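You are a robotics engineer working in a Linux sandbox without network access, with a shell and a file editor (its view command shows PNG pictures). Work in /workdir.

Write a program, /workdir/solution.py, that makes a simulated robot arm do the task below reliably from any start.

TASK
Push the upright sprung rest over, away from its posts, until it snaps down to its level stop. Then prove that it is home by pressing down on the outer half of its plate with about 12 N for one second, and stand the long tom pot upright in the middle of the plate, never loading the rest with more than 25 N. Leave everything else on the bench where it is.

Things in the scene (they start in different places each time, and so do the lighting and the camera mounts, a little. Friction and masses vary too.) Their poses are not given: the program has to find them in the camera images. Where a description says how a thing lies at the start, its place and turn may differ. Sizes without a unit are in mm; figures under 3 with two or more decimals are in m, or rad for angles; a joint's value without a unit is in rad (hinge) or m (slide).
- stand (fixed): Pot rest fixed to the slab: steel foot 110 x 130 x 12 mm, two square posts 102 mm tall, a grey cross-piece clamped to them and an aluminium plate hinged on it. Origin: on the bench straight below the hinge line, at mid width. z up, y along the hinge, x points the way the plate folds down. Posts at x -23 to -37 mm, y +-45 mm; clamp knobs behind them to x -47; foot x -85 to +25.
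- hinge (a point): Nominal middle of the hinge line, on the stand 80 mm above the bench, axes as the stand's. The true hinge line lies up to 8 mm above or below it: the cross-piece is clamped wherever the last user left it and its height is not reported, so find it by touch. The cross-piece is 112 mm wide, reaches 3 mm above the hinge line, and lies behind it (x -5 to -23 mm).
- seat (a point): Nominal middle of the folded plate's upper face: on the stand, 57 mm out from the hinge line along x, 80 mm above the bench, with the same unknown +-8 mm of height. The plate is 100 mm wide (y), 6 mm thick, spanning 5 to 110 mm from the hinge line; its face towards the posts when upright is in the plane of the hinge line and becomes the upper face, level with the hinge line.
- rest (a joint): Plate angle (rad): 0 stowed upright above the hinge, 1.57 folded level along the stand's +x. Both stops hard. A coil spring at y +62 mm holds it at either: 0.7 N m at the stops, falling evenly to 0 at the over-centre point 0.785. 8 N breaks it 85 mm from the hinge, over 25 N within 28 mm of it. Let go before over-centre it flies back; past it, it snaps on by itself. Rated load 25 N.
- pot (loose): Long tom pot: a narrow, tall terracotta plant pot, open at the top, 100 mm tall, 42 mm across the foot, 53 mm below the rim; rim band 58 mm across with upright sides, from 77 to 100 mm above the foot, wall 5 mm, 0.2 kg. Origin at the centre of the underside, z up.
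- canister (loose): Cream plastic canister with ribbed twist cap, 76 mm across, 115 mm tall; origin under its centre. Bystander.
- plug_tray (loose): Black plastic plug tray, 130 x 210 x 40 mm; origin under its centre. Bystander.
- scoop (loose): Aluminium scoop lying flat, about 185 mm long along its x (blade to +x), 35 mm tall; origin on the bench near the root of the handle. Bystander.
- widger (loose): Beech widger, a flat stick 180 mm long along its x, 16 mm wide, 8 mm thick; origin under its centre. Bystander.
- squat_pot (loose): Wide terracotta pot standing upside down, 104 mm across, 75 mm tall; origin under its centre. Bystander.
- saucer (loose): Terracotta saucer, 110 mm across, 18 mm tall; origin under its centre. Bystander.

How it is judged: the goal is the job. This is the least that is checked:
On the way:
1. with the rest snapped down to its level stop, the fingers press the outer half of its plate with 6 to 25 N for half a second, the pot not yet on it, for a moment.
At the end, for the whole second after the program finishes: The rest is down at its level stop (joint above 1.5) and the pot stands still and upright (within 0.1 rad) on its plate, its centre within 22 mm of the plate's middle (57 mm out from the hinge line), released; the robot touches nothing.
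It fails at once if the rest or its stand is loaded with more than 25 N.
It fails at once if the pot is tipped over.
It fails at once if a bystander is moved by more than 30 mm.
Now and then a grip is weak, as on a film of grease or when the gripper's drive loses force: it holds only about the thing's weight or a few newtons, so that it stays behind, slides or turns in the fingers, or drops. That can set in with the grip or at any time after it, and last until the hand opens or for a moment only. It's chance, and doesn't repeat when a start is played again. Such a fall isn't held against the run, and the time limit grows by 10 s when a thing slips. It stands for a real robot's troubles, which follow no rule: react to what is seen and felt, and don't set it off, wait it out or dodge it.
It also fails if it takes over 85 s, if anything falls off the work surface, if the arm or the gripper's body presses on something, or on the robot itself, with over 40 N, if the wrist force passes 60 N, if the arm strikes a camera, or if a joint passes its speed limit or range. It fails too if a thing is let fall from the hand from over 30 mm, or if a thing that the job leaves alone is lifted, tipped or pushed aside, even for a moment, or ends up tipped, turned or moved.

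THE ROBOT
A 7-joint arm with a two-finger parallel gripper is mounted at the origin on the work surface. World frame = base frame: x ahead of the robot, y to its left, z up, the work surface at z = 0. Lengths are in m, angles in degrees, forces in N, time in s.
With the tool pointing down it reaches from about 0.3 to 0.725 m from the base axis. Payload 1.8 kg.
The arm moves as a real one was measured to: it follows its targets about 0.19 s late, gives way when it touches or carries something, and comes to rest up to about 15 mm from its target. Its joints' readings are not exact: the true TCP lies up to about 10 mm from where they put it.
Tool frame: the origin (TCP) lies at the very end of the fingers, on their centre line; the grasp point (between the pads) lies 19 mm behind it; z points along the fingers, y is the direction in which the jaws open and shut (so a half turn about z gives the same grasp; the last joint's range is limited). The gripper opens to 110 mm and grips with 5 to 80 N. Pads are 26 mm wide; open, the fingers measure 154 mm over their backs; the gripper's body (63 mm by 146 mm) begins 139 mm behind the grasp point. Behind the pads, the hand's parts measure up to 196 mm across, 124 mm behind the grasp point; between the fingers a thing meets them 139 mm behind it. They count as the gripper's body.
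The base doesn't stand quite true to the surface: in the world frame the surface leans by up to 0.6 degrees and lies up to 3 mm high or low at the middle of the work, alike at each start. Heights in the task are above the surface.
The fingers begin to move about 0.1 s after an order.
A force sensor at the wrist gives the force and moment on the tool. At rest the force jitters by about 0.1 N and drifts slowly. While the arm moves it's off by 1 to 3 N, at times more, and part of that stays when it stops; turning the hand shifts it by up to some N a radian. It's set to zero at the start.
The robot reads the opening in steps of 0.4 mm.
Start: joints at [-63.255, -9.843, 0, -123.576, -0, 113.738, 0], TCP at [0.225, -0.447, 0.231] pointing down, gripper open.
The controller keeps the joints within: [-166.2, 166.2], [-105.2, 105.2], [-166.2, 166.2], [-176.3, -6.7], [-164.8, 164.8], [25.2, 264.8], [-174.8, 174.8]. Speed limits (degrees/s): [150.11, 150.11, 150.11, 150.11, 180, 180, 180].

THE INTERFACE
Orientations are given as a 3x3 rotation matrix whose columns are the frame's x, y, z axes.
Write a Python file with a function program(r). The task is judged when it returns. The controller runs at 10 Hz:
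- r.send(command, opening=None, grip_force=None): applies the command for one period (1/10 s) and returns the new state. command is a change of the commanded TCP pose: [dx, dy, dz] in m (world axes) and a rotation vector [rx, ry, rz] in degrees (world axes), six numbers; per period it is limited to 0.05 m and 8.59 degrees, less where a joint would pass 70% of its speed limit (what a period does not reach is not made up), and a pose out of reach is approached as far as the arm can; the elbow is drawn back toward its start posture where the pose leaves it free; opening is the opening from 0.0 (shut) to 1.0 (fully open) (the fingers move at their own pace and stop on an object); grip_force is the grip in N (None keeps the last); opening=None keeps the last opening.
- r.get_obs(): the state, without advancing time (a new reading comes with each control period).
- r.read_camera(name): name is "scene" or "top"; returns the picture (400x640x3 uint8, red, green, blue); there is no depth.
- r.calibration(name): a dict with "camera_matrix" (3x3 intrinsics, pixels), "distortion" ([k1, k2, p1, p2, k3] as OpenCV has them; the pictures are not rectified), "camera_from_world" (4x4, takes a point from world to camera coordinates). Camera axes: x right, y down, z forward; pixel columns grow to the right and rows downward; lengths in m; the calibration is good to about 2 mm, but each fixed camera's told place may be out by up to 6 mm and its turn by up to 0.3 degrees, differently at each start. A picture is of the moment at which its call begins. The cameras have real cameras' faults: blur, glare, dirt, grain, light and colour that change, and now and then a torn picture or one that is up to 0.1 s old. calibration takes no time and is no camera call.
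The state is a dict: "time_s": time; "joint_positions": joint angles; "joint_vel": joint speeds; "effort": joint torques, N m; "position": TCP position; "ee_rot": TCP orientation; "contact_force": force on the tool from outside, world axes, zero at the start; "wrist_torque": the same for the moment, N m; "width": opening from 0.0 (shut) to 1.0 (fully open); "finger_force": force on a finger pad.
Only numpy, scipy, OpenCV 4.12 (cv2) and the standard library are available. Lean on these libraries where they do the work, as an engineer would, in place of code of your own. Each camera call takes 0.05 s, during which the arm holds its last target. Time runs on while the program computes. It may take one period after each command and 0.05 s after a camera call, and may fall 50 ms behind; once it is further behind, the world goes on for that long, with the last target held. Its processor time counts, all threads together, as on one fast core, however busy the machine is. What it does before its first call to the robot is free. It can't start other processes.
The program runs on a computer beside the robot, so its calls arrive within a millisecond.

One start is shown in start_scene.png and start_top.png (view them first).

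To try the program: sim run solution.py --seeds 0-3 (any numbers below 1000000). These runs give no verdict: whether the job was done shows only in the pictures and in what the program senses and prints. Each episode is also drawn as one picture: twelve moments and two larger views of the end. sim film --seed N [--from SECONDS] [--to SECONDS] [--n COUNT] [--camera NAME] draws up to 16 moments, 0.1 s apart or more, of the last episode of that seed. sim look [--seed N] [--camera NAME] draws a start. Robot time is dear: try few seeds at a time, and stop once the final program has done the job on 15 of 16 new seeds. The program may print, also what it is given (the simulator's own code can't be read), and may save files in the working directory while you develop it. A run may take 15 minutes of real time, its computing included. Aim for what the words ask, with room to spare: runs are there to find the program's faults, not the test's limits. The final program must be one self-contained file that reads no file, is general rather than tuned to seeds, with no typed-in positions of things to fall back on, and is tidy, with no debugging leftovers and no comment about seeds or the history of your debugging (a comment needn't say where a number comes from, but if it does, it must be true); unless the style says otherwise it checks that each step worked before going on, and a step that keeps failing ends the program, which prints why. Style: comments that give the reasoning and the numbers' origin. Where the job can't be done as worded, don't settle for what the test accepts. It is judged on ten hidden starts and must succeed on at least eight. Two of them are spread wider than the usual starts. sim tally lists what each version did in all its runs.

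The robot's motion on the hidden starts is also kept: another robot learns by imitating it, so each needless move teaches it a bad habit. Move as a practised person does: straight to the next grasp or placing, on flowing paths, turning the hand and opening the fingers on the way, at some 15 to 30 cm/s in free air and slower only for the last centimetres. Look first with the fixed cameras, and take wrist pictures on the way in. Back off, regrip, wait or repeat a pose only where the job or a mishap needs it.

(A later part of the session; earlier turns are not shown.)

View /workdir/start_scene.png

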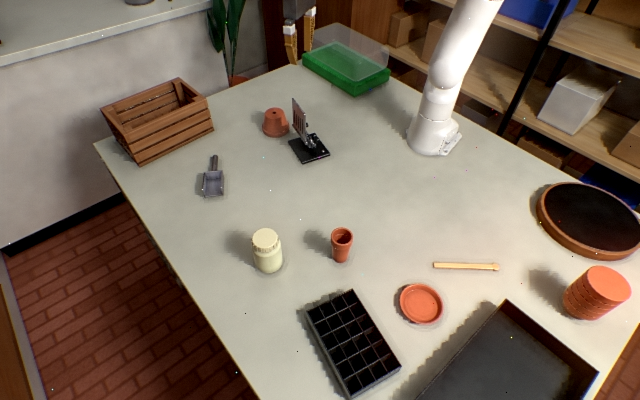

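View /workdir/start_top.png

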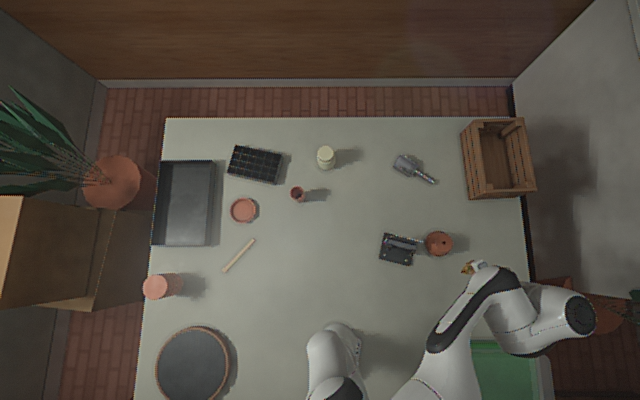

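```bash
cd /workdir; cat vis.py > exp1.py; cat >> exp1.py <<'E'

import pickle
def program(r):
    V=[View([r.read_camera(n) for _ in range(3)], r.calibration(n)) for n in ('scene','top')]
    p,_,_=find_stand(V); pp,_,_=find_pot(V)
    o=r.get_obs(); L=[]; I=[]
    S=dict(c=np.array(o['position']),R=np.array(o['ee_rot']),o=o)
    yaw=p[4]; org=np.r_[(p[:2]+p[2:4])/2,0]; Rs=rot_z(yaw)
    Rt=Rs@np.diag([1,-1,-1.])
    def step(c,R,op=None,tag=''):
        o=r.send(np.r_[c-S['c'],Rotation.from_matrix(R@S['R'].T).as_rotvec(degrees=True)],op)
        S.update(c=c,R=R,o=o); L.append(dict(o,c=c,Rc=R,tag=tag)); return o
    def go(c,T,op=None,tag='',hold=0):
        c0,R0=S['c'],S['R']; w=Rotation.from_matrix(Rt@R0.T).as_rotvec(); n=int(T*10)
        for k in range(1,n+1+hold):
            s=min(k/n,1); s=s*s*(3-2*s)
            step(c0+(c-c0)*s,Rotation.from_rotvec(w*s).as_matrix()@R0,op,tag)
    def snap(): I.append((S['o'],r.read_camera('scene'),r.read_camera('top')))
    W=lambda x,z: org+Rs@[x,0,z]
    go(W(-.045,.23),2.2,0,'a',8); snap()
    go(W(-.04,.165),1,0,'b',8); snap()
    for x in np.arange(-.04,-.013,.003): step(W(x,.165),Rt,0,'c')
    for a in np.radians(np.arange(0,62,2)): step(W(-.013+.085*np.sin(a),.08+.085*np.cos(a)),Rt,0,'d')
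    go(W(.08,.105),.6,0,'e',6); snap()
    f0=S['o']['contact_force'][2]
    for k in range(80):
        o=step(S['c']-[0,0,.001],Rt,0,'f')
        if o['contact_force'][2]-f0>9: break
    go(S['c'],.1,0,'g',15); snap()
    go(W(.08,.16),1,0,'h',5)
    P=np.r_[(pp[:2]+pp[2:])/2,0]
    go(P+[0,0,.16],1.5,.85,'i',5); snap()
    go(P+[0,0,.069],1,.85,'j',8); snap()
    for k in range(15):
        o=r.send(np.zeros(6),0,20); L.append(dict(o,c=S['c'],Rc=Rt,tag='k'))
    go(P+[0,0,.2],1.2,0,'l',5); snap()
    go(W(.057,.18),1.5,0,'m',5); snap()
    f0=S['o']['contact_force'][2]
    for k in range(50):
        o=step(S['c']-[0,0,.0015],Rt,0,'n')
        if o['contact_force'][2]-f0>4: break
    go(S['c'],.1,0,'o',5); snap()
    go(S['c'],.1,.85,'p',10)
    go(S['c']+[0,0,.1],1,.85,'q',3); snap()
    pickle.dump((L,I,p,pp,org,Rs),open('/workdir/data/exp1.pkl','wb'))
E
sim run exp1.py --seeds 3; cat > pl.py <<'E'
import pickle,numpy as np,cv2
from scipy.spatial.transform import Rotation
np.set_printoptions(precision=1,suppress=True,linewidth=200,sign=' ')
L,I,p,pp,org,Rs=pickle.load(open('data/exp1.pkl','rb'))
for l in L: print(l['tag'],'%.2f'%l['time_s'],(l['c']-org)@Rs*1e3,(l['position']-l['c'])@Rs*1e3,'F',l['contact_force']@Rs,'M',l['wrist_torque']@Rs*1e2,'w %.1f %.1f'%(l['width']*110,l['finger_force']),Rotation.from_matrix(l['ee_rot']@l['Rc'].T).as_rotvec(degrees=True))
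cv2.imwrite('a.png',np.vstack([np.hstack([cv2.resize(I[3*i+j][1][20:290,180:420,::-1],None,fx=2,fy=2) for j in range(3)]) for i in range(3)]))
E
python3 pl.py
```

View /workdir/a.png

```text
seed 3: ran (35.93 s, 0.33 s of it while the program computed)
  peaks (forces smoothed over 0.04 s; joint_speed as a share of its limit): {'wrist_N': 10.47, 'joint_speed': 0.19}
  printed:
        [(array([ 0.56, -0.18,  0.08]), np.float64(1.61)), (array([ 0.5 , -0.19,  3.2 ]), np.float64(1.53)), (array([ 0.4 , -0.42,  2.9 ]), np.float64(1.2))]
        [(array([0.56, 0.16]), np.float64(1.77)), (array([ 0.43, -0.41]), np.float64(1.47)), (array([0.52, 0.4 ]), np.float64(1.44))] [1.64, 1.09, 0.85]
seed 3 drawn, picture: /workdir/pics/film_25_3.png
1 run
a 0.73 [-349.1 -235.5  230.8] [-1.8 -1.4  0. ] F [ 0.  -0.1 -0.1] M [-0.3  0.1 -0.2] w 110.2 0.0 [-0.   0.  -0.4]
a 0.83 [-343.8 -231.4  230.8] [-6.8 -5.4  0. ] F [-0.3  0.3 -0.4] M [-3.1  4.5  0. ] w 84.1 0.0 [-0.   0.  -1.5]
a 0.93 [-335.5 -224.9  230.7] [-13.1 -11.    0. ] F [-0.9 -0.6 -0.3] M [-4.   9.1 -0.2] w 44.1 0.0 [-0.   0.  -3.1]
a 1.03 [-324.3 -216.3  230.7] [-18.8 -17.1  -0.2] F [-1.2  0.1 -1.1] M [-6.4  8.5 -0.3] w 8.3 0.0 [-0.   0.1 -4.6]
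a 1.13 [-310.7 -205.8  230.7] [-23.  -22.6  -1. ] F [-0.7  0.  -0.9] M [-6.6  6.3 -0.1] w 1.1 0.0 [-0.   0.3 -5.8]
a 1.23 [-295.1 -193.7  230.6] [-26.2 -27.2  -2.2] F [-1.  -0.   0.3] M [-6.8  4.1 -0.1] w 0.4 0.0 [ 0.   0.5 -6.8]
a 1.33 [-277.8 -180.2  230.6] [-28.7 -30.7  -3.1] F [-0.3 -1.1  0.4] M [-5.5  1.7 -1.2] w 0.4 0.0 [ 0.   0.7 -7.5]
a 1.43 [-259.  -165.7  230.5] [-31.1 -33.3  -3.3] F [ 0.7 -0.1  0.8] M [-4.6  1.1 -0.9] w 0.4 0.0 [-0.1  0.8 -8.2]
a 1.53 [-239.3 -150.4  230.5] [-32.7 -34.8  -3. ] F [-0.9 -1.9 -0.6] M [-2.6 -0.1 -0.6] w 0.4 0.0 [-0.2  0.9 -8.7]
a 1.63 [-218.8 -134.6  230.4] [-33.8 -35.4  -2.5] F [-1.2 -1.3  0.4] M [-1.2 -0.7  0.2] w 0.4 0.0 [-0.3  0.9 -9.1]
a 1.73 [-198.  -118.5  230.4] [-34.5 -35.3  -2.1] F [ 1.9 -1.5  1.2] M [ 0.3 -1.6 -1. ] w 0.4 0.0 [-0.4  0.9 -9.3]
a 1.83 [-177.2 -102.3  230.3] [-35.3 -34.2  -2.2] F [-0.3 -2.3  0.1] M [ 2.4 -1.  -0.9] w 0.4 0.0 [-0.4  0.8 -9.4]
a 1.93 [-156.7  -86.5  230.3] [-36.8 -31.8  -2.4] F [ 0.4 -2.2 -0.4] M [-0.3 -4.5 -0.2] w 0.4 0.0 [-0.5  0.9 -9.4]
a 2.03 [-137.   -71.2  230.2] [-38.9 -28.4  -2.6] F [-1.9  0.7  0.4] M [ 4.  -1.8  0.4] w 0.4 0.0 [-0.6  0.9 -9.2]
a 2.13 [-118.2  -56.7  230.2] [-40.5 -25.2  -2.1] F [-0.8 -0.5  0.7] M [ 6.4  0.2 -0.9] w 0.4 0.0 [-0.7  0.9 -8.9]
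a 2.23 [-100.9  -43.3  230.1] [-40.2 -22.5  -1.2] F [ 0.5 -0.6  0.6] M [ 7.1 -0.5  0.1] w 0.4 0.0 [-0.9  0.8 -8.5]
a 2.33 [-85.2 -31.1 230.1] [-38.2 -19.8  -0.5] F [ 1.   1.1 -0.3] M [ 6.7 -0.4  0.4] w 0.4 0.0 [-0.9  0.6 -7.9]
a 2.43 [-71.7 -20.6 230.1] [-34.9 -16.8  -0.4] F [-0.2 -0.5  1.7] M [ 6.7 -1.9 -0.4] w 0.4 0.0 [-0.8  0.4 -7.2]
a 2.53 [-60.5 -12.  230. ] [-30.4 -13.3  -0.7] F [-0.4 -0.2  0.8] M [ 6.8 -0.6 -0.1] w 0.4 0.0 [-0.6  0.3 -6.3]
a 2.63 [-52.1  -5.5 230. ] [-24.9  -9.3  -1.2] F [ 1.7  0.5 -1.8] M [ 5.2 -1.  -0.6] w 0.4 0.0 [-0.4  0.1 -5.3]
a 2.73 [-46.8  -1.4 230. ] [-18.6  -4.9  -1.7] F [ 1.2  0.7  0.3] M [ 5.1 -1.3  0.4] w 0.4 0.0 [-0.2 -0.1 -4.2]
a 2.83 [-45.   0. 230.] [-11.4  -0.   -2.2] F [ 0.6  0.5  0.3] M [ 3.7 -1.8 -0.1] w 0.4 0.0 [ 0.  -0.2 -2.9]
a 2.93 [-45.   0. 230.] [-5.3  3.9 -2.6] F [ 0.   0.2 -0.6] M [ 2.1 -0.6 -0.1] w 0.4 0.0 [ 0.2 -0.3 -1.8]
a 3.03 [-45.   0. 230.] [-2.2  5.5 -3. ] F [ 0.1 -0.  -0.6] M [ 1.7  1.4  0.1] w 0.4 0.0 [ 0.3 -0.3 -1.3]
a 3.13 [-45.   0. 230.] [-1.2  5.4 -3. ] F [-0.2  0.  -0.4] M [-1.7  3.8  0.2] w 0.4 0.0 [ 0.3 -0.3 -1.1]
a 3.23 [-45.   0. 230.] [-1.1  4.6 -2.9] F [-0.2 -0.5 -0.3] M [-3.6  5.8 -0.2] w 0.4 0.0 [ 0.4 -0.4 -1.1]
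a 3.33 [-45.   0. 230.] [-1.3  3.9 -2.7] F [-0.2 -0.5 -0.3] M [-4.2  7.2  0.1] w 0.4 0.0 [ 0.4 -0.4 -1.1]
a 3.43 [-45.   0. 230.] [-1.3  3.8 -2.6] F [-0.5 -0.2 -0.3] M [-3.9  6.8 -0.2] w 0.4 0.0 [ 0.4 -0.4 -1.1]
a 3.53 [-45.   0. 230.] [-1.2  3.9 -2.6] F [-0.4 -0.1 -0.3] M [-3.   6.6 -0.8] w 0.4 0.0 [ 0.4 -0.4 -1.1]
a 3.63 [-45.   0. 230.] [-1.1  4.2 -2.5] F [-0.2 -0.2 -0.5] M [-3.1  6.7 -0.3] w 0.4 0.0 [ 0.4 -0.4 -1. ]
b 3.83 [-44.9   0.  228.2] [-1.1  4.4 -0.7] F [-0.3 -0.  -0.4] M [-3.5  7.  -0.4] w 0.4 0.0 [ 0.5 -0.5 -1. ]
b 3.93 [-44.5   0.  223.2] [-1.5  4.5  4. ] F [-0.2  0.1  0.1] M [-2.7  6.4  0.1] w 0.4 0.0 [ 0.5 -0.4 -1. ]
b 4.03 [-43.9  -0.  216. ] [-2.2  4.8 10. ] F [-0.1 -0.3  0.1] M [-3.9  5.9  0.3] w 0.4 0.0 [ 0.6 -0.3 -1. ]
b 4.13 [-43.2   0.  207.1] [-3.3  5.3 15.7] F [-0.1 -0.1 -0.2] M [-2.   9.4  0. ] w 0.4 0.0 [ 0.7 -0.  -1. ]
b 4.23 [-42.5   0.  197.5] [-3.2  5.3 19.9] F [ 0.5  0.1  0. ] M [-4.1  5.   0.9] w 0.4 0.0 [ 0.9  0.2 -0.9]
b 4.33 [-41.8  -0.  187.9] [-2.5  5.  21.3] F [-0.5 -1.2 -0.6] M [-6.   2.7 -0.5] w 0.4 0.0 [ 0.9  0.2 -0.8]
b 4.43 [-41.1   0.  179. ] [-2.1  4.8 20. ] F [-0.5  0.1  0.4] M [-5.7  2.7  0.6] w 0.4 0.0 [ 1.   0.3 -0.8]
b 4.53 [-40.5   0.  171.8] [-1.9  4.7 16.9] F [-0.6  0.6 -0.9] M [-6.6  3.6 -0.3] w 0.4 0.0 [ 1.1  0.4 -0.7]
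b 4.63 [-40.1   0.  166.8] [-1.8  4.8 12.4] F [-0.9  0.5 -0.5] M [-6.   1.7  0.3] w 0.4 0.0 [ 1.1  0.5 -0.6]
b 4.73 [-40.   0. 165.] [-1.5  4.9  6.7] F [ 0.1  0.2 -1. ] M [-6.5  2.5 -0.8] w 0.4 0.0 [ 1.2  0.5 -0.6]
b 4.83 [-40.   0. 165.] [-1.3  5.   1.9] F [-0.4  0.7 -1.2] M [-6.4  1.9  1. ] w 0.4 0.0 [ 1.2  0.6 -0.5]
b 4.93 [-40.   0. 165.] [-1.1  5.  -0. ] F [-0.3  0.  -0.8] M [-6.2  2.2 -0.4] w 0.4 0.0 [ 1.2  0.6 -0.5]
b 5.03 [-40.   0. 165.] [-0.8  4.9 -0.1] F [-0.1 -0.  -0.5] M [-6.4  1.1 -0.4] w 0.4 0.0 [ 1.2  0.5 -0.5]
b 5.13 [-40.   0. 165.] [-0.7  4.8 -0.1] F [-0.1 -0.2 -0.3] M [-7.   2.5  0.4] w 0.4 0.0 [ 1.2  0.5 -0.5]
b 5.23 [-40.   0. 165.] [-0.6  4.8 -0.1] F [-0.2 -0.1 -0.3] M [-6.5  3.  -0.1] w 0.4 0.0 [ 1.1  0.5 -0.5]
b 5.33 [-40.   0. 165.] [-0.6  4.7 -0.1] F [-0.1  0.  -0.3] M [-6.2  2.8  0. ] w 0.4 0.0 [ 1.1  0.5 -0.5]
b 5.43 [-40.   0. 165.] [-0.6  4.7 -0.1] F [-0.2 -0.  -0.3] M [-6.3  2.3  0.3] w 0.4 0.0 [ 1.1  0.5 -0.5]
b 5.53 [-40.   0. 165.] [-0.6  4.7 -0.1] F [-0.1  0.1 -0.4] M [-5.6  2.7 -0. ] w 0.4 0.0 [ 1.1  0.5 -0.5]
c 5.73 [-40.   0. 165.] [-0.6  4.6 -0.1] F [-0.2 -0.1 -0.2] M [-5.3  3.2  0.4] w 0.4 0.0 [ 1.1  0.5 -0.5]
c 5.83 [-37.  -0. 165.] [-3.6  4.6 -0.1] F [-0.1 -0.1 -0.4] M [-5.7  3.  -0.3] w 0.4 0.0 [ 1.1  0.5 -0.5]
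c 5.93 [-34.  -0. 165.] [-6.3  4.8 -0.1] F [-0.1  0.2 -0.3] M [-6.5  4.6 -0.6] w 0.4 0.0 [ 1.1  0.5 -0.5]
c 6.03 [-31.  -0. 165.] [-8.6  5.3  0. ] F [-0.4 -0.  -0.2] M [-6.3  4.1 -0.2] w 0.4 0.0 [ 1.1  0.4 -0.4]
c 6.13 [-28.  -0. 165.] [-10.6   6.2  -0.1] F [-0.3 -0.2 -0.3] M [-4.4  5.   0.4] w 0.4 0.0 [ 1.   0.4 -0.3]
c 6.23 [-25.   0. 165.] [-12.    6.9  -0.3] F [-1.  -0.  -0.2] M [-4.9  5.6  0.1] w 0.4 0.0 [ 1.   0.3 -0.1]
c 6.33 [-22.  -0. 165.] [-12.4   7.3  -0.3] F [-0.6  0.2 -0.7] M [-4.7  4.8 -0.4] w 0.4 0.0 [ 1.   0.3  0. ]
c 6.43 [-19.   0. 165.] [-12.3   7.2  -0.3] F [-0.2 -0.2 -0.6] M [-5.6  4.  -0.1] w 0.4 0.0 [ 1.   0.2  0.1]
c 6.53 [-16.  -0. 165.] [-12.    7.1  -0.4] F [-0.9  0.1 -0.2] M [-5.3  4.1  0.3] w 0.4 0.0 [ 1.   0.1  0.2]
d 6.63 [-13.  -0. 165.] [-11.6   6.8  -0.6] F [ 0.3  0.7 -0. ] M [-5.8  4.8  0.3] w 0.4 0.0 [ 1.1  0.   0.3]
d 6.73 [-10.    0.  164.9] [-11.1   6.6  -0.7] F [-0.   0.2 -0.2] M [-5.   4.8 -0.7] w 0.4 0.0 [ 1.1 -0.1  0.4]
d 6.83 [ -7.1   0.  164.8] [-10.6   6.5  -0.7] F [-0.7  0.1 -0.6] M [-5.7  6.4 -0.5] w 0.4 0.0 [ 1.1 -0.2  0.5]
d 6.93 [ -4.1  -0.  164.5] [-12.2   6.1  -1. ] F [-4.   0.6  1.3] M [  19.   134.1    2.8] w 0.4 2.0 [ 1.  -0.   0.6]
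d 7.03 [ -1.2   0.  164.2] [-15.1   5.9  -1.3] F [-4.9  0.3  1.3] M [  17.4  150.2    2.8] w 0.4 2.2 [ 1.   0.1  0.5]
d 7.13 [   1.8    0.   163.7] [-18.    5.8  -1. ] F [-5.7  0.5  1.6] M [  19.2  183.5    3.7] w 0.4 2.8 [ 1.   0.4  0.5]
d 7.23 [   4.7    0.   163.1] [-20.9   5.7  -0.4] F [-6.7  0.4  2.4] M [  20.3  214.6    4. ] w 0.4 3.3 [ 1.   0.6  0.5]
d 7.33 [  7.6  -0.  162.5] [-23.2   5.7   0.3] F [-7.5  0.4  2.7] M [  20.7  218.3    4.2] w 0.4 3.3 [ 1.   0.8  0.5]
d 7.43 [  10.4    0.   161.7] [-24.3   5.6   1. ] F [-7.   0.6  2.4] M [  17.6  226.1    5.5] w 0.4 3.4 [ 1.   0.9  0.5]
d 7.53 [ 13.3  -0.  160.8] [-24.9   5.5   1.6] F [-6.6  0.2  3.1] M [  19.1  233.1    8.1] w 0.4 3.5 [ 0.9  1.   0.5]
d 7.63 [  16.1    0.   159.9] [-25.1   5.4   2.4] F [-6.8  0.7  3.3] M [  18.5  229.3    8.4] w 0.4 3.5 [ 0.9  1.   0.5]
d 7.73 [  18.8    0.   158.8] [-24.7   5.4   3.1] F [-6.6  0.1  3.7] M [  16.1  216.9    8.4] w 0.4 3.4 [ 0.9  0.9  0.5]
d 7.83 [ 21.6  -0.  157.7] [-23.9   5.3   3.7] F [-6.1 -0.3  3.5] M [  12.6  201.6    7.4] w 0.4 3.2 [ 0.9  0.8  0.5]
d 7.93 [ 24.3  -0.  156.4] [-23.    5.2   4.3] F [-6.1  0.4  3.9] M [   9.2  184.6    7.2] w 0.4 3.0 [ 0.9  0.8  0.6]
d 8.03 [  26.9    0.   155.1] [-22.1   5.1   4.9] F [-5.4 -0.2  3.5] M [   5.1  167.9    6.4] w 0.4 2.8 [ 0.9  0.7  0.6]
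d 8.13 [ 29.5  -0.  153.6] [-21.1   5.    5.4] F [-5.1 -0.6  3.3] M [   0.4  150.2    5.3] w 0.4 2.6 [ 0.9  0.6  0.6]
d 8.23 [ 32.   -0.  152.1] [-20.2   5.    5.8] F [-4.5  0.1  3.2] M [ -2.8 133.3   3.8] w 0.4 2.4 [ 0.9  0.6  0.6]
d 8.33 [ 34.5  -0.  150.5] [-19.3   4.9   6.2] F [-3.5 -0.4  2.9] M [ -7.3 117.1   4.2] w 0.4 2.1 [ 1.   0.6  0.6]
d 8.43 [  37.     0.   148.8] [-18.5   4.9   6.6] F [-3.1 -0.8  3.1] M [-11.2 100.7   3. ] w 0.4 1.9 [ 1.   0.6  0.6]
d 8.53 [  39.3    0.   147. ] [-17.8   4.8   6.9] F [-2.7 -0.7  2.4] M [-14.5  84.7   3.1] w 0.4 1.7 [ 1.   0.6  0.6]
d 8.63 [  41.6    0.   145.1] [-17.1   4.8   7.1] F [-2.4 -0.3  2.2] M [-17.6  70.4   2.6] w 0.4 1.5 [ 1.   0.6  0.6]
d 8.73 [  43.9    0.   143.2] [-16.5   4.9   7.3] F [-2.  -0.2  1.6] M [-18.   58.2   1.8] w 0.4 1.3 [ 1.   0.6  0.6]
d 8.83 [ 46.   -0.  141.1] [-15.7   4.9   7.2] F [-2.  -0.1  1.9] M [-16.8  44.7   1.2] w 0.4 1.0 [ 1.   0.6  0.6]
d 8.93 [ 48.1  -0.  139. ] [-14.7   5.    7. ] F [-0.9 -0.8  1.2] M [-15.3  32.2   1.4] w 0.4 0.8 [ 1.   0.5  0.6]
d 9.03 [ 50.2  -0.  136.9] [-13.8   5.2   6.4] F [-0.3  0.2  0.5] M [-12.9  21.   -0.2] w 0.4 0.5 [ 1.   0.5  0.6]
d 9.13 [  52.1    0.   134.6] [-12.9   5.4   5.7] F [-0.4 -0.2 -0.3] M [-10.5   9.8  -0.3] w 0.4 0.2 [ 1.   0.4  0.6]
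d 9.23 [  54.     0.   132.3] [-12.1   5.8   4.9] F [-0.2  0.1 -0.5] M [-6.3  2.4 -0.4] w 0.4 0.0 [ 1.1  0.4  0.7]
d 9.33 [  55.8    0.   130. ] [-11.6   6.2   4.1] F [-0.7 -0.6 -0.4] M [-5.5  2.6  0. ] w 0.4 0.0 [ 1.1  0.4  0.7]
d 9.43 [  57.5    0.   127.5] [-11.3   6.3   3.7] F [-0.7 -0.1 -0.2] M [-6.   2.4 -0.7] w 0.4 0.0 [ 1.1  0.5  0.7]
d 9.53 [  59.1    0.   125. ] [-11.1   6.2   3.8] F [-0.4 -0.2  0.3] M [-5.5  2.5  0.6] w 0.4 0.0 [ 1.1  0.5  0.7]
d 9.63 [ 60.6  -0.  122.5] [-10.9   6.1   4.1] F [-0.6  0.   0. ] M [-6.1  2.3  0.8] w 0.4 0.0 [ 1.1  0.5  0.7]
e 9.73 [ 62.   -0.  121.2] [-10.7   6.    3.1] F [-0.2 -0.5  0. ] M [-6.6  2.2  0.6] w 0.4 0.0 [ 1.1  0.5  0.7]
e 9.83 [ 65.6  -0.  118. ] [-12.8   5.9   4.1] F [-0.4 -0.3 -0.3] M [-6.8  4.5 -0.2] w 0.4 0.0 [ 1.1  0.5  0.7]
e 9.93 [ 70.3  -0.  113.8] [-15.5   5.9   6.4] F [-0.9 -0.5  0.3] M [-7.   5.2  0.1] w 0.4 0.0 [ 1.1  0.5  0.7]
e 10.03 [  75.     0.   109.5] [-17.2   6.1   8.1] F [-0.7  0.6 -0.4] M [-7.1  5.2 -0.4] w 0.4 0.0 [ 1.1  0.4  0.7]
e 10.13 [  78.6    0.   106.3] [-16.8   6.4   8. ] F [-0.7  0.1  0. ] M [-6.8  3.8 -0.1] w 0.4 0.0 [ 1.1  0.4  0.7]
e 10.23 [  80.    0.  105.] [-14.2   6.7   5.2] F [-0.1 -1.  -0.3] M [-6.2  1.1  0.2] w 0.4 0.0 [ 1.1  0.4  0.7]
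e 10.33 [  80.    0.  105.] [-10.8   6.9   1.4] F [-0.5 -0.6 -0.4] M [-5.4 -0.2 -0.1] w 0.4 0.0 [ 1.1  0.4  0.7]
e 10.43 [  80.    0.  105.] [-8.7  6.7 -1. ] F [-0.9 -0.  -1. ] M [-6.   1.1 -0.3] w 0.4 0.0 [ 1.2  0.5  0.7]
e 10.53 [  80.    0.  105.] [-7.5  6.3 -1.9] F [-0.3  0.  -0.2] M [-6.5  1.5 -0.7] w 0.4 0.0 [ 1.1  0.5  0.7]
e 10.63 [  80.    0.  105.] [-6.9  5.7 -1.6] F [-0.5 -0.  -0.5] M [-6.6  1.5  0.3] w 0.4 0.0 [ 1.1  0.4  0.7]
e 10.73 [  80.    0.  105.] [-6.4  5.2 -1.1] F [ 0.  -0.1 -0.6] M [-6.4  2.2 -0.1] w 0.4 0.0 [ 1.1  0.4  0.7]
e 10.83 [  80.    0.  105.] [-6.2  5.  -0.8] F [-0.4  0.1 -0.3] M [-6.7  3.   0.5] w 0.4 0.0 [ 1.   0.3  0.6]
f 11.03 [  80.    0.  104.] [-6.2  4.9  0.3] F [-0.4 -0.  -0.3] M [-6.1  2.9  0. ] w 0.4 0.0 [ 1.   0.4  0.7]
f 11.13 [  80.    0.  103.] [-6.2  4.9  1.2] F [-0.1 -0.  -0.4] M [-5.2  2.5 -0.6] w 0.4 0.0 [ 1.   0.4  0.7]
f 11.23 [  80.    0.  102.] [-6.3  4.9  1.9] F [-0.4 -0.1  0. ] M [-5.8  2.7  0.2] w 0.4 0.0 [ 1.   0.4  0.7]
f 11.33 [  80.    0.  101.] [-6.6  4.9  2.2] F [-0.4 -0.  -0.4] M [-6.   3.1 -0.1] w 0.4 0.0 [ 1.   0.5  0.7]
f 11.43 [  80.    0.  100.] [-6.7  4.8  2.2] F [-0.3  0.1 -0.2] M [-5.7  3.  -0.2] w 0.4 0.0 [ 1.   0.5  0.7]
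f 11.53 [ 80.   0.  99.] [-6.6  4.7  2.1] F [-0.6  0.2 -0.4] M [-5.6  3.3 -0. ] w 0.4 0.0 [ 1.   0.5  0.7]
f 11.63 [ 80.   0.  98.] [-6.4  4.6  2.1] F [-0.3 -0.2 -0.3] M [-5.7  3.2 -0. ] w 0.4 0.0 [ 1.   0.5  0.6]
f 11.73 [ 80.   0.  97.] [-6.3  4.5  2.1] F [-0.3  0.1 -0.6] M [-6.2  3.2  0.1] w 0.4 0.0 [ 1.   0.5  0.6]
f 11.83 [ 80.   0.  96.] [-6.1  4.4  2.1] F [-0.4 -0.1 -0.5] M [-6.4  2.7 -0.2] w 0.4 0.0 [ 0.9  0.5  0.6]
f 11.93 [ 80.   0.  95.] [-5.9  4.3  2.2] F [ 0.2  0.  -0.4] M [-6.   2.6  0.2] w 0.4 0.0 [ 0.9  0.5  0.6]
f 12.03 [ 80.   0.  94.] [-5.8  4.2  2.3] F [-0.2 -0.1 -0.5] M [-5.4  2.1 -0.2] w 0.4 0.0 [ 0.9  0.5  0.6]
f 12.13 [ 80.   0.  93.] [-5.6  4.1  2.4] F [ 0.1  0.  -0.2] M [-5.3  3.  -0.4] w 0.4 0.0 [ 0.9  0.5  0.6]
f 12.23 [ 80.   0.  92.] [-5.4  4.   2.4] F [-0.4 -0.3 -0.1] M [-5.9  3.  -0.4] w 0.4 0.0 [ 0.9  0.5  0.6]
f 12.33 [ 80.   0.  91.] [-5.3  3.9  2.5] F [-0.1 -0.3 -0.2] M [-5.6  2.1 -0.1] w 0.4 0.0 [ 0.9  0.5  0.6]
f 12.43 [ 80.   0.  90.] [-5.1  3.8  2.6] F [-0.3 -0.1 -0.3] M [-5.9  3.1 -0. ] w 0.4 0.0 [ 0.9  0.5  0.6]
f 12.53 [ 80.   0.  89.] [-5.   3.7  2.6] F [-0.4 -0.1 -0.2] M [-4.8  2.4  0.6] w 0.4 0.0 [ 0.9  0.6  0.6]
f 12.63 [ 80.   0.  88.] [-4.8  3.6  2.7] F [-0.1 -0.1 -0.3] M [-5.6  2.9 -0.4] w 0.4 0.0 [ 0.9  0.6  0.6]
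f 12.73 [ 80.   0.  87.] [-4.6  3.5  2.7] F [-0.2  0.1 -0.4] M [-5.1  1.4 -0.2] w 0.4 0.0 [ 0.9  0.6  0.6]
f 12.83 [ 80.   0.  86.] [-4.5  3.4  2.8] F [-0.5 -0.2 -0.3] M [-5.3  2.7 -0.4] w 0.4 0.0 [ 0.9  0.6  0.6]
f 12.93 [ 80.   0.  85.] [-4.3  3.4  2.8] F [-0.   0.3 -0.5] M [-5.   1.9 -0. ] w 0.4 0.0 [ 0.9  0.6  0.6]
f 13.03 [ 80.   0.  84.] [-4.2  3.3  2.9] F [-0.1 -0.1 -0.3] M [-5.1  2.  -0.2] w 0.4 0.0 [ 0.8  0.6  0.6]
f 13.13 [ 80.   0.  83.] [-4.   3.2  2.9] F [-0.3 -0.1 -0.1] M [-5.6  2.6  0.6] w 0.4 0.0 [ 0.8  0.6  0.6]
f 13.23 [ 80.   0.  82.] [-3.9  3.1  3. ] F [-0.5 -0.3 -0.3] M [-5.4  2.3  0.3] w 0.4 0.0 [ 0.8  0.6  0.6]
f 13.33 [ 80.   0.  81.] [-3.7  3.   3. ] F [-0.5 -0.2 -0. ] M [-5.   2.6  0.2] w 0.4 0.0 [ 0.8  0.6  0.6]
f 13.43 [ 80.   0.  80.] [-3.5  3.   3.1] F [ 0.  -0.2 -0.3] M [-5.8  2.2 -0.3] w 0.4 0.0 [ 0.8  0.6  0.6]
f 13.53 [ 80.   0.  79.] [-3.4  2.9  3.1] F [-0.4 -0.1 -0.7] M [-5.6  2.2  0.3] w 0.4 0.0 [ 0.8  0.6  0.6]
f 13.63 [ 80.   0.  78.] [-3.2  2.8  3.2] F [-0.1 -0.  -0.5] M [-5.3  2.2 -0.1] w 0.4 0.0 [ 0.8  0.6  0.6]
f 13.73 [ 80.   0.  77.] [-3.1  2.7  3.2] F [-0.2 -0.3 -0.2] M [-4.9  2.9 -0.1] w 0.4 0.0 [ 0.8  0.6  0.6]
f 13.83 [ 80.   0.  76.] [-2.9  2.7  3.3] F [ 0.  -0.1 -0. ] M [-4.7  2.6 -0.1] w 0.4 0.0 [ 0.8  0.6  0.6]
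f 13.93 [ 80.   0.  75.] [-2.8  2.6  3.3] F [-0.4  0.  -0.2] M [-4.7  2.7 -0.1] w 0.4 0.0 [ 0.8  0.6  0.6]
< truncated lines 138-207 >
...7.7 -4.6  0.3] w 93.6 0.0 [ 0.8  1.3  0.4]
j 21.23 [  28.6  340.6  157.5] [ 0.7  3.1 -0.6] F [-0.   0.2 -0.3] M [-4.3 -2.8  0.3] w 93.6 0.0 [ 0.7  1.3  0.4]
j 21.33 [  28.6  340.6  150.5] [ 0.8  3.3  5.9] F [-0.2  0.2 -0.3] M [-3.5 -3.7  0.5] w 93.6 0.0 [ 0.7  1.3  0.4]
j 21.43 [  28.6  340.6  140.3] [  0.7   3.3  13.9] F [-0.1  0.6  0.3] M [-4.1 -5.7 -0.3] w 93.6 0.0 [ 0.7  1.2  0.4]
j 21.53 [  28.6  340.6  128. ] [-0.2  2.9 21.3] F [-0.8  0.2  0.3] M [-4.6 -2.8 -0.4] w 93.6 0.0 [ 0.7  1.   0.4]
j 21.63 [  28.6  340.6  114.5] [-1.5  2.5 26.6] F [-0.4 -0.1  0.7] M [-4.4 -0.8 -0. ] w 93.6 0.0 [ 0.7  0.9  0.4]
j 21.73 [  28.6  340.6  101. ] [-2.6  2.4 28.7] F [ 0.   0.3  1.3] M [-4.5 -1.6  0.5] w 93.6 0.0 [ 0.8  0.9  0.3]
j 21.83 [  28.6  340.6   88.7] [-3.3  2.4 27.3] F [-0.5 -0.7  0.2] M [-4.5 -1.6 -0.3] w 93.6 0.0 [ 0.8  1.   0.3]
j 21.93 [  28.6  340.6   78.5] [-3.8  2.3 23.3] F [-0.7  0.2  0.3] M [-5.  -2.5 -1.1] w 93.6 0.0 [ 0.8  1.   0.4]
j 22.03 [  28.6  340.6   71.5] [-4.2  2.2 17. ] F [-0.3  0.3 -1.6] M [-5.  -3.2 -0.5] w 93.6 0.0 [ 0.8  1.1  0.4]
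j 22.13 [  28.6  340.6   69. ] [-4.4  2.2  8.9] F [-0.1 -0.9 -1. ] M [-5.3 -3.1 -0.6] w 93.6 0.0 [ 0.8  1.2  0.4]
j 22.23 [  28.6  340.6   69. ] [-4.4  2.2  1.9] F [-0.3 -0.1 -0.9] M [-4.5 -2.7  0.2] w 93.6 0.0 [ 0.8  1.3  0.4]
j 22.33 [  28.6  340.6   69. ] [-4.1  2.3 -1. ] F [-0.6  0.6 -0.5] M [-4.5 -3.4 -0. ] w 93.6 0.0 [ 0.8  1.3  0.4]
j 22.43 [  28.6  340.6   69. ] [-3.7  2.2 -1.2] F [-0.2  0.   0.2] M [-3.5 -4.4  0.3] w 93.6 0.0 [ 0.7  1.2  0.4]
j 22.53 [  28.6  340.6   69. ] [-3.4  2.2 -1.2] F [ 0.  -0.1 -0.2] M [-3.2 -2.4  0.1] w 93.6 0.0 [ 0.7  1.1  0.4]
j 22.63 [  28.6  340.6   69. ] [-3.3  2.1 -1.2] F [-0.1  0.   0.1] M [-4.3 -2.7  0. ] w 93.6 0.0 [ 0.7  1.1  0.4]
j 22.73 [  28.6  340.6   69. ] [-3.2  1.9 -1.3] F [-0.1  0.1  0. ] M [-3.3 -2.6  0. ] w 93.6 0.0 [ 0.6  1.1  0.4]
j 22.83 [  28.6  340.6   69. ] [-3.1  1.7 -1.3] F [-0.1  0.  -0.2] M [-3.4 -1.8 -0.6] w 93.6 0.0 [ 0.6  1.1  0.4]
j 22.93 [  28.6  340.6   69. ] [-3.1  1.6 -1.3] F [ 0.   0.  -0.1] M [-3.  -3.1  0.7] w 93.6 0.0 [ 0.5  1.1  0.4]
k 23.13 [  28.6  340.6   69. ] [-3.   1.3 -1.4] F [ 0.   0.1 -0.3] M [-3.7 -3.2 -0.7] w 93.6 0.0 [ 0.5  1.1  0.4]
k 23.23 [  28.6  340.6   69. ] [-3.   1.2 -1.4] F [ 0.2 -0.2 -0. ] M [-25.8  -2.6   0.6] w 67.5 0.8 [ 0.4  1.1  0.4]
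k 23.33 [  28.6  340.6   69. ] [-2.7  0.9 -1.4] F [ 0.3 -0.1 -0.2] M [ 4.3 -0.5  0.1] w 54.0 20.0 [ 0.4  1.   0.4]
k 23.43 [  28.6  340.6   69. ] [-2.8  1.  -1.4] F [ 0.1 -0.   0.4] M [ 5.5  2.8  0.5] w 54.0 20.0 [ 0.4  1.   0.4]
k 23.53 [  28.6  340.6   69. ] [-2.7  1.  -1.4] F [-0.1  0.1  0.8] M [ 6.5  4.5  0.1] w 54.0 20.0 [ 0.4  1.   0.4]
k 23.63 [  28.6  340.6   69. ] [-2.7  1.  -1.4] F [-0.1  0.1  1.2] M [ 10.1   7.4   0.8] w 54.0 20.0 [ 0.3  1.   0.5]
k 23.73 [  28.6  340.6   69. ] [-2.6  1.  -1.4] F [-0.1  0.3  1.6] M [ 12.7   9.9   0.6] w 54.0 20.0 [ 0.3  1.   0.5]
k 23.83 [  28.6  340.6   69. ] [-2.6  1.  -1.5] F [-0.2  0.4  1.7] M [ 14.2  11.4   0.6] w 54.0 20.0 [ 0.3  0.9  0.5]
k 23.93 [  28.6  340.6   69. ] [-2.5  1.  -1.5] F [-0.3  0.3  2. ] M [ 16.8  13.7   0.4] w 54.0 20.0 [ 0.3  0.9  0.5]
k 24.03 [  28.6  340.6   69. ] [-2.5  1.  -1.5] F [-0.4  0.4  2.2] M [ 19.6  15.5   0.2] w 54.0 20.0 [ 0.2  0.9  0.5]
k 24.13 [  28.6  340.6   69. ] [-2.4  1.1 -1.5] F [-0.5  0.5  2.2] M [ 22.5  16.6   1.1] w 54.0 20.0 [ 0.2  0.9  0.5]
k 24.23 [  28.6  340.6   69. ] [-2.4  1.1 -1.4] F [-0.5  0.6  2.2] M [23.3 17.8 -0.2] w 54.0 20.0 [ 0.2  0.9  0.5]
k 24.33 [  28.6  340.6   69. ] [-2.4  1.1 -1.4] F [-0.5  0.7  2.2] M [ 26.3  16.9   0.3] w 54.0 20.0 [ 0.2  0.9  0.5]
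k 24.43 [  28.6  340.6   69. ] [-2.4  1.1 -1.4] F [-0.7  0.6  2.3] M [ 28.   17.6   0.5] w 54.0 20.0 [ 0.1  0.9  0.6]
k 24.53 [  28.6  340.6   69. ] [-2.4  1.1 -1.4] F [-0.4  0.7  2.3] M [ 29.8  18.    0.8] w 54.0 20.0 [ 0.1  0.9  0.6]
l 24.63 [  28.6  340.6   71.6] [-2.4  1.1 -4. ] F [-0.6  0.7  1.9] M [ 32.1  18.9   0.8] w 54.0 20.0 [ 0.1  0.9  0.6]
l 24.73 [  28.6  340.6   78.7] [ -2.3   1.1 -11. ] F [-0.5  0.7  0.3] M [ 30.7  16.7   0.6] w 54.0 20.0 [ 0.1  0.8  0.6]
l 24.83 [  28.6  340.6   89.5] [ -2.1   0.9 -21.4] F [ 0.   0.3 -2.6] M [ 0.1 -5.7  0.3] w 54.0 20.0 [ 0.1  0.8  0.6]
l 24.93 [  28.6  340.6  103. ] [ -0.9   0.3 -32.7] F [ 0.2 -0.1 -3. ] M [-2.5 -0.3  0.9] w 54.0 20.0 [ 0.1  0.6  0.5]
l 25.03 [  28.6  340.6  118.3] [  0.8  -0.2 -41. ] F [ 0.8  0.3 -2.7] M [-3.6 -0.3 -0.5] w 54.0 20.0 [ 0.1  0.4  0.5]
l 25.13 [  28.6  340.6  134.5] [  2.   -0.5 -44.9] F [ 0.5  0.5 -3.5] M [-2.2 -0.4  0.7] w 54.0 20.0 [ 0.   0.3  0.4]
l 25.23 [  28.6  340.6  150.7] [  3.   -0.7 -44.7] F [ 0.7  0.5 -3.2] M [-1.6  0.4 -0.1] w 54.0 20.0 [-0.   0.1  0.4]
l 25.33 [  28.6  340.6  166. ] [  3.5  -0.8 -41.9] F [ 0.3 -0.2 -1. ] M [-1.7  0.3  0.1] w 54.0 20.0 [-0.1 -0.   0.5]
l 25.43 [  28.6  340.6  179.5] [  3.6  -1.  -37.4] F [-0.1  0.5 -1.2] M [-1.4  2.7 -0.1] w 54.0 20.0 [-0.1 -0.1  0.5]
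l 25.53 [  28.6  340.6  190.3] [  3.4  -1.3 -31.8] F [ 0.5 -0.5 -1.6] M [-1.5  3.3 -0.2] w 54.0 20.0 [-0.2 -0.2  0.5]
l 25.63 [  28.6  340.6  197.4] [  3.   -1.6 -25.1] F [ 0.6 -0.4 -1.3] M [-1.3  3.8 -0.3] w 54.0 20.0 [-0.2 -0.3  0.4]
l 25.73 [  28.6  340.6  200. ] [  2.8  -1.9 -17.2] F [-0.6  0.6 -1.6] M [-0.7  4.3  0.6] w 54.0 20.0 [-0.2 -0.3  0.4]
l 25.83 [  28.6  340.6  200. ] [  2.7  -2.  -10.6] F [ 0.1 -0.2 -1. ] M [-1.2  3.9  0.4] w 54.0 20.0 [-0.3 -0.4  0.4]
l 25.93 [  28.6  340.6  200. ] [ 2.7 -2.1 -8.1] F [-0.  -0.2 -1.7] M [-0.8  3.9 -0.6] w 54.0 20.0 [-0.3 -0.4  0.4]
l 26.03 [  28.6  340.6  200. ] [ 2.3 -2.2 -8.1] F [-0.2 -0.  -2.5] M [-0.3  5.4 -0.2] w 54.0 20.0 [-0.3 -0.3  0.4]
l 26.13 [  28.6  340.6  200. ] [ 1.9 -2.3 -8.2] F [-0.   0.3 -2.1] M [-0.4  3.6 -0.3] w 54.0 20.0 [-0.3 -0.2  0.4]
l 26.23 [  28.6  340.6  200. ] [ 1.9 -2.3 -8.2] F [ 0.   0.3 -2.3] M [ 0.5  2.6 -0.3] w 54.0 20.0 [-0.3 -0.2  0.4]
m 26.43 [  29.   336.2  199.7] [ 1.5  1.9 -7.9] F [-0.1  0.3 -2.3] M [ 3.2  3.  -0.1] w 54.0 20.0 [-0.3 -0.2  0.4]
m 26.53 [  30.  324.  199.] [ 0.7 13.1 -7.2] F [-0.5  0.8 -2.3] M [ 11.5   5.8   1.2] w 54.0 20.0 [-0.3 -0.2  0.3]
m 26.63 [  31.6  305.1  197.9] [-0.  27.4 -6.1] F [-0.3  1.3 -2.5] M [ 19.8   6.3   0.1] w 54.0 20.0 [-0.4 -0.2 -0.1]
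m 26.73 [  33.6  280.8  196.5] [-0.2 41.1 -4.7] F [-0.7  1.1 -1.7] M [ 26.6   7.2   0.2] w 54.0 20.0 [-0.5 -0.3 -0.4]
m 26.83 [  36.   252.3  194.8] [ 0.2 51.1 -3.1] F [ 0.7  2.2 -0.9] M [ 26.9   3.    1.1] w 54.0 20.0 [-0.6 -0.3 -0.5]
m 26.93 [  38.6  220.7  193. ] [ 0.  56.1 -1.7] F [ 0.6  1.9 -3.4] M [19.6 -0.3  0.2] w 54.0 20.0 [-0.7 -0.2 -0.6]
m 27.03 [  41.4  187.3  191. ] [-1.3 57.4 -0.4] F [ 0.8 -0.9 -2.3] M [ 11.4   0.9   0.3] w 54.0 20.0 [-0.9 -0.1 -0.8]
m 27.13 [  44.2  153.3  189. ] [-4.4 56.4  0.4] F [-0.7 -0.  -2.1] M [ 2.9 -6.4  0. ] w 54.0 20.0 [-1.1  0.1 -0.8]
m 27.23 [  47.   119.9  187. ] [-9.5 54.6 -0.1] F [-0.1  1.  -3.6] M [-1.   3.1  0.2] w 54.0 20.0 [-1.1  0.4 -0.9]
m 27.33 [  49.6   88.3  185.2] [-13.8  52.3  -0.7] F [-0.5  0.  -2.6] M [-2.7  6.  -0.7] w 54.0 20.0 [-1.1  0.6 -1. ]
m 27.43 [  52.    59.7  183.5] [-15.8  48.7  -0.9] F [-0.6 -0.6 -3.3] M [-4.8  5.6 -0.2] w 54.0 20.0 [-1.   0.6 -1. ]
m 27.53 [  54.1   35.4  182.1] [-16.   43.   -1.2] F [ 0.  -1.  -4.2] M [-7.   3.8  0.1] w 54.0 20.0 [-0.9  0.4 -1. ]
m 27.63 [  55.6   16.5  181. ] [-14.9  34.8  -1.8] F [ 1.  -1.3 -3. ] M [-10.8   3.6   0.5] w 54.0 20.0 [-0.9  0.2 -1. ]
m 27.73 [  56.6    4.3  180.3] [-12.8  23.9  -3. ] F [ 0.2 -1.3 -1.8] M [-14.    4.1   0.2] w 54.0 20.0 [-1.  0. -1.]
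m 27.83 [  57.    0.  180.] [-10.4  10.4  -4.7] F [ 0.1 -1.  -2.3] M [-17.6   2.1   0.1] w 54.0 20.0 [-1.  -0.1 -0.9]
m 27.93 [  57.    0.  180.] [-8.4 -0.8 -6.3] F [ 1.5 -0.9 -3.3] M [-16.8   3.7  -0.5] w 54.0 20.0 [-1.1 -0.1 -0.9]
m 28.03 [  57.    0.  180.] [-6.9 -5.6 -7.3] F [-0.3 -0.8 -2.9] M [-14.2   5.4  -0.7] w 54.0 20.0 [-1.1 -0.  -0.9]
m 28.13 [  57.    0.  180.] [-5.4 -5.4 -7.5] F [ 0.2 -0.4 -2.9] M [-3.2  4.5 -0.3] w 54.0 20.0 [-1.1  0.  -0.8]
m 28.23 [  57.    0.  180.] [-4.1 -3.1 -7.1] F [ 0.  -0.5 -3. ] M [ 4.8  2.   0.5] w 54.0 20.0 [-1.  -0.  -0.6]
m 28.33 [  57.    0.  180.] [-3.2 -1.2 -6.7] F [ 0.   0.4 -1.8] M [ 6.7  2.4  0.2] w 54.0 20.0 [-0.9 -0.  -0.4]
n 28.53 [  57.     0.   178.5] [-2.7 -0.6 -5. ] F [ 0.   0.  -2.3] M [ 1.7  4.4 -0.2] w 54.0 20.0 [-0.8 -0.1 -0.4]
n 28.63 [  57.    0.  177.] [-2.9 -0.8 -3.7] F [-0.1 -0.1 -2.5] M [-0.4  5.2  0.8] w 54.0 20.0 [-0.7 -0.1 -0.4]
n 28.73 [  57.     0.   175.5] [-3.  -0.7 -2.7] F [ 0.1 -0.1 -2.1] M [ 0.4  4.5 -0.3] w 54.0 20.0 [-0.7 -0.  -0.4]
n 28.83 [  57.    0.  174.] [-3.1 -0.4 -2.3] F [-0.3  0.1 -2.4] M [-0.   4.3  0.6] w 54.0 20.0 [-0.6  0.  -0.4]
n 28.93 [  57.     0.   172.5] [-3.3  0.1 -2.2] F [-0.3 -0.1 -2.4] M [ 0.5  3.9 -0.2] w 54.0 20.0 [-0.5  0.1 -0.4]
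n 29.03 [  57.    0.  171.] [-3.6  0.6 -2.1] F [-0.1 -0.3 -2.2] M [-0.9  2.7  0. ] w 54.0 20.0 [-0.4  0.2 -0.4]
n 29.13 [  57.     0.   169.5] [-3.8  0.9 -2. ] F [-0.2  0.  -2.2] M [-0.3  3.3  0.3] w 54.0 20.0 [-0.3  0.3 -0.4]
n 29.23 [  57.    0.  168.] [-4.   1.3 -1.9] F [-0.2 -0.  -2.1] M [-1.7  2.9  1.3] w 54.0 20.0 [-0.2  0.4 -0.4]
n 29.33 [  57.     0.   166.5] [-4.3  1.6 -1.6] F [-0.2 -0.4 -1.6] M [-2.3  3.2  0.3] w 54.0 20.0 [-0.1  0.5 -0.4]
n 29.43 [  57.    0.  165.] [-4.5  1.9 -1.3] F [ 0.3  0.1 -1.7] M [-2.4  1.3  0.1] w 54.0 20.0 [-0.   0.6 -0.4]
n 29.53 [  57.     0.   163.5] [-4.7  2.3 -1.1] F [-0.3 -0.  -2. ] M [-3.4  0.6 -0.1] w 54.0 20.0 [ 0.1  0.7 -0.4]
n 29.63 [  57.    0.  162.] [-5.   2.6 -0.8] F [ 0.2  0.1 -2.3] M [-3.7  0.4  0.5] w 54.0 20.0 [ 0.2  0.8 -0.4]
n 29.73 [  57.     0.   160.5] [-5.2  2.9 -0.6] F [ 0.1  0.3 -2. ] M [-3.2  0.3  0.6] w 54.0 20.0 [ 0.2  0.9 -0.4]
n 29.83 [  57.    0.  159.] [-5.2  3.1 -0.3] F [ 0.   0.  -2.2] M [-3.9  1.  -0.4] w 54.0 20.0 [ 0.3  1.  -0.3]
n 29.93 [  57.     0.   157.5] [-4.9  3.2 -0.1] F [ 0.4 -0.2 -1.7] M [-4.7 -0.2  0.2] w 54.0 20.0 [ 0.4  1.  -0.3]
n 30.03 [  57.    0.  156.] [-4.5  3.2  0.1] F [ 0.2  0.2 -1.6] M [-5.6 -0.6  0.8] w 54.0 20.0 [ 0.4  1.  -0.3]
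n 30.13 [  57.     0.   154.5] [-4.1  3.2  0.2] F [ 0.2 -0.1 -1.9] M [-5.3  0.4 -0.3] w 54.0 20.0 [ 0.4  1.  -0.3]
n 30.23 [  57.    0.  153.] [-3.6  3.2  0.4] F [-0.3 -0.1 -1.7] M [-6.  -0.2  0.2] w 54.0 20.0 [ 0.5  0.9 -0.3]
n 30.33 [  57.     0.   151.5] [-3.3  3.2  0.4] F [-0.2 -0.5 -2.3] M [-5.8 -0.5 -0.4] w 54.0 20.0 [ 0.5  0.9 -0.3]
n 30.43 [  57.    0.  150.] [-3.1  3.3  0.4] F [ 0.5 -0.6 -2.4] M [-6.2 -0.6 -0.1] w 54.0 20.0 [ 0.5  0.9 -0.3]
n 30.53 [  57.     0.   148.5] [-3.   3.4  0.4] F [-0.2 -0.3 -2.4] M [-7.4  0.3 -0.2] w 54.0 20.0 [ 0.6  0.9 -0.3]
n 30.63 [  57.    0.  147.] [-2.9  3.6  0.4] F [ 0.1 -0.3 -1.9] M [-5.9  0.4  0.7] w 54.0 20.0 [ 0.6  0.9 -0.3]
n 30.73 [  57.     0.   145.5] [-2.9  3.7  0.4] F [ 0.1 -0.2 -1.7] M [-5.3  0.4  0. ] w 54.0 20.0 [ 0.7  0.9 -0.3]
n 30.83 [  57.    0.  144.] [-2.8  3.8  0.4] F [-0.2  0.1 -1.5] M [-6.8  1.  -0.2] w 54.0 20.0 [ 0.7  0.9 -0.3]
n 30.93 [  57.     0.   142.5] [-2.8  3.9  0.4] F [ 0.1 -0.  -1.9] M [-6.4 -0.4  0.5] w 54.0 20.0 [ 0.7  0.9 -0.3]
n 31.03 [  57.    0.  141.] [-2.2  3.9  1.6] F [-0.3  0.1  0.5] M [-3.7 14.3  0.4] w 54.0 20.0 [ 0.7  0.8 -0.3]
n 31.13 [  57.     0.   139.5] [-2.1  3.8  3. ] F [-0.5  0.1  0.9] M [  2.8  19.5   1.2] w 54.0 20.0 [ 0.8  0.8 -0.3]
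n 31.23 [  57.    0.  138.] [-1.9  3.8  4.4] F [-0.7  0.2  1.4] M [  4.7  25.1   1.3] w 54.0 20.0 [ 0.8  0.7 -0.3]
n 31.33 [  57.     0.   136.5] [-1.7  3.8  5.9] F [-0.6  0.   2.2] M [  7.5  32.8   1.3] w 54.0 20.0 [ 0.8  0.7 -0.3]
n 31.43 [  57.    0.  135.] [-1.5  3.7  7.3] F [-0.9  0.2  3.2] M [ 10.7  40.2   2.6] w 54.0 20.0 [ 0.8  0.6 -0.3]
o 31.53 [  57.    0.  135.] [-1.3  3.7  7.2] F [-1.1  0.4  4.1] M [ 13.8  46.9   2.9] w 54.0 20.0 [ 0.8  0.6 -0.3]
o 31.63 [  57.    0.  135.] [-1.3  3.7  7.2] F [-1.1  0.2  3.9] M [ 10.9  49.5   2.9] w 54.0 20.0 [ 0.9  0.6 -0.4]
o 31.73 [  57.    0.  135.] [-1.3  3.7  7.2] F [-1.3 -0.1  3.9] M [ 11.   49.3   2.8] w 54.0 20.0 [ 0.9  0.6 -0.4]
o 31.83 [  57.    0.  135.] [-1.3  3.7  7.2] F [-1.2  0.1  3.8] M [ 10.9  50.    2.3] w 54.0 20.0 [ 0.9  0.6 -0.4]
o 31.93 [  57.    0.  135.] [-1.3  3.6  7.2] F [-1.3 -0.1  4. ] M [ 10.8  49.8   2.3] w 54.0 20.0 [ 0.9  0.6 -0.3]
o 32.03 [  57.    0.  135.] [-1.2  3.7  7.2] F [-1.2 -0.1  4.2] M [ 11.   50.    2.1] w 54.0 20.0 [ 0.9  0.6 -0.3]
p 32.23 [  57.    0.  135.] [-1.2  3.6  7.2] F [-1.2  0.1  4.1] M [ 10.9  50.5   2.5] w 54.0 20.0 [ 0.9  0.5 -0.3]
p 32.33 [  57.    0.  135.] [-0.9  3.7  5.8] F [-0.1 -0.4 -0.3] M [-6.9  2.  -0.7] w 79.2 0.0 [ 0.9  0.5 -0.3]
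p 32.43 [  57.    0.  135.] [-1.1  4.2  3.1] F [-0.3 -0.1 -0.2] M [-4.9  2.5  0. ] w 91.7 0.0 [ 0.9  0.5 -0.2]
p 32.53 [  57.    0.  135.] [-1.2  4.6  1.3] F [-0.5 -0.3 -0.4] M [-4.9  3.2  0.2] w 93.2 0.0 [ 0.9  0.6 -0.2]
p 32.63 [  57.    0.  135.] [-1.2  4.6  0.7] F [-0.  -0.2 -0.2] M [-6.9  1.2 -0.4] w 93.6 0.0 [ 0.9  0.6 -0.2]
p 32.73 [  57.    0.  135.] [-1.1  4.5  0.7] F [-0.1 -0.1 -0.1] M [-5.8  2.2 -0.2] w 93.6 0.0 [ 0.9  0.6 -0.2]
p 32.83 [  57.    0.  135.] [-1.1  4.5  0.8] F [-0.3 -0.  -0. ] M [-6.7  2.2  0.2] w 93.6 0.0 [ 0.9  0.5 -0.2]
p 32.93 [  57.    0.  135.] [-1.1  4.4  0.8] F [-0.1 -0.1 -0.1] M [-5.4  2.   0.3] w 93.6 0.0 [ 0.9  0.5 -0.2]
p 33.03 [  57.    0.  135.] [-1.1  4.4  0.8] F [-0.2 -0.1 -0.1] M [-5.1  2.9  0.2] w 93.6 0.0 [ 0.9  0.5 -0.2]
p 33.13 [  57.    0.  135.] [-1.   4.4  0.7] F [-0.  0.  0.] M [-6.1  1.6 -0.6] w 93.6 0.0 [ 0.9  0.5 -0.2]
p 33.23 [  57.    0.  135.] [-1.   4.4  0.7] F [-0.1 -0.1  0. ] M [-5.9  2.5  0.4] w 93.6 0.0 [ 0.9  0.5 -0.1]
q 33.33 [  57.     0.   137.8] [-1.   4.4 -2.1] F [-0.1 -0.1  0. ] M [-5.9  1.7 -0.7] w 93.6 0.0 [ 0.9  0.5 -0.1]
q 33.43 [  57.     0.   145.4] [-1.   4.4 -9.7] F [-0.1 -0.1 -0.1] M [-4.8  2.1 -0.1] w 93.6 0.0 [ 0.9  0.5 -0.1]
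q 33.53 [  57.     0.   156.6] [ -0.7   4.3 -20.5] F [-0.2 -0.4 -0.2] M [-4.5  7.  -0.1] w 93.6 0.0 [ 0.9  0.5 -0.1]
q 33.63 [  57.     0.   170.2] [  1.7   3.5 -30.4] F [ 0.2  0.5 -1.8] M [-5.9  3.2  0.4] w 93.6 0.0 [ 0.8  0.1 -0.1]
q 33.73 [  57.    0.  185.] [  4.    2.8 -36.6] F [ 1.1  0.3 -0.9] M [-5.7  3.8 -0.3] w 93.6 0.0 [ 0.7 -0.2 -0. ]
q 33.83 [  57.     0.   199.8] [  5.1   2.6 -38. ] F [-0.   1.4  0.2] M [-4.3  5.6  0. ] w 93.6 0.0 [ 0.7 -0.4  0. ]
q 33.93 [  57.     0.   213.4] [  5.4   2.6 -35.3] F [-0.4  0.3 -1.3] M [-4.9  6.2  0. ] w 93.6 0.0 [ 0.7 -0.5  0. ]
q 34.03 [  57.     0.   224.6] [  5.4   2.7 -29.9] F [ 0.2 -1.3  1.1] M [-4.7  6.7  0. ] w 93.6 0.0 [ 0.7 -0.7  0.1]
q 34.13 [  57.     0.   232.2] [  5.1   2.8 -22.6] F [ 0.1 -0.8  0.6] M [-3.5  8.2 -0.2] w 93.6 0.0 [ 0.7 -0.8  0.1]
q 34.23 [  57.    0.  235.] [  4.8   2.9 -13.8] F [-0.2  0.   0. ] M [-3.9  8.8  0.5] w 93.6 0.0 [ 0.6 -0.8  0.1]
q 34.33 [  57.    0.  235.] [ 4.8  2.9 -6.5] F [ 0.6  0.1  0.5] M [-3.8  8.8 -0.2] w 93.6 0.0 [ 0.6 -0.9  0.1]
q 34.43 [  57.    0.  235.] [ 4.8  2.8 -3.8] F [-0.4 -0.   0.4] M [-4.6  6.6  0.3] w 93.6 0.0 [ 0.6 -0.9  0.2]
q 34.53 [  57.    0.  235.] [ 4.4  2.9 -3.7] F [ 0.2  0.2 -0.3] M [-3.6  8.5 -0.1] w 93.6 0.0 [ 0.7 -0.8  0.2]
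```

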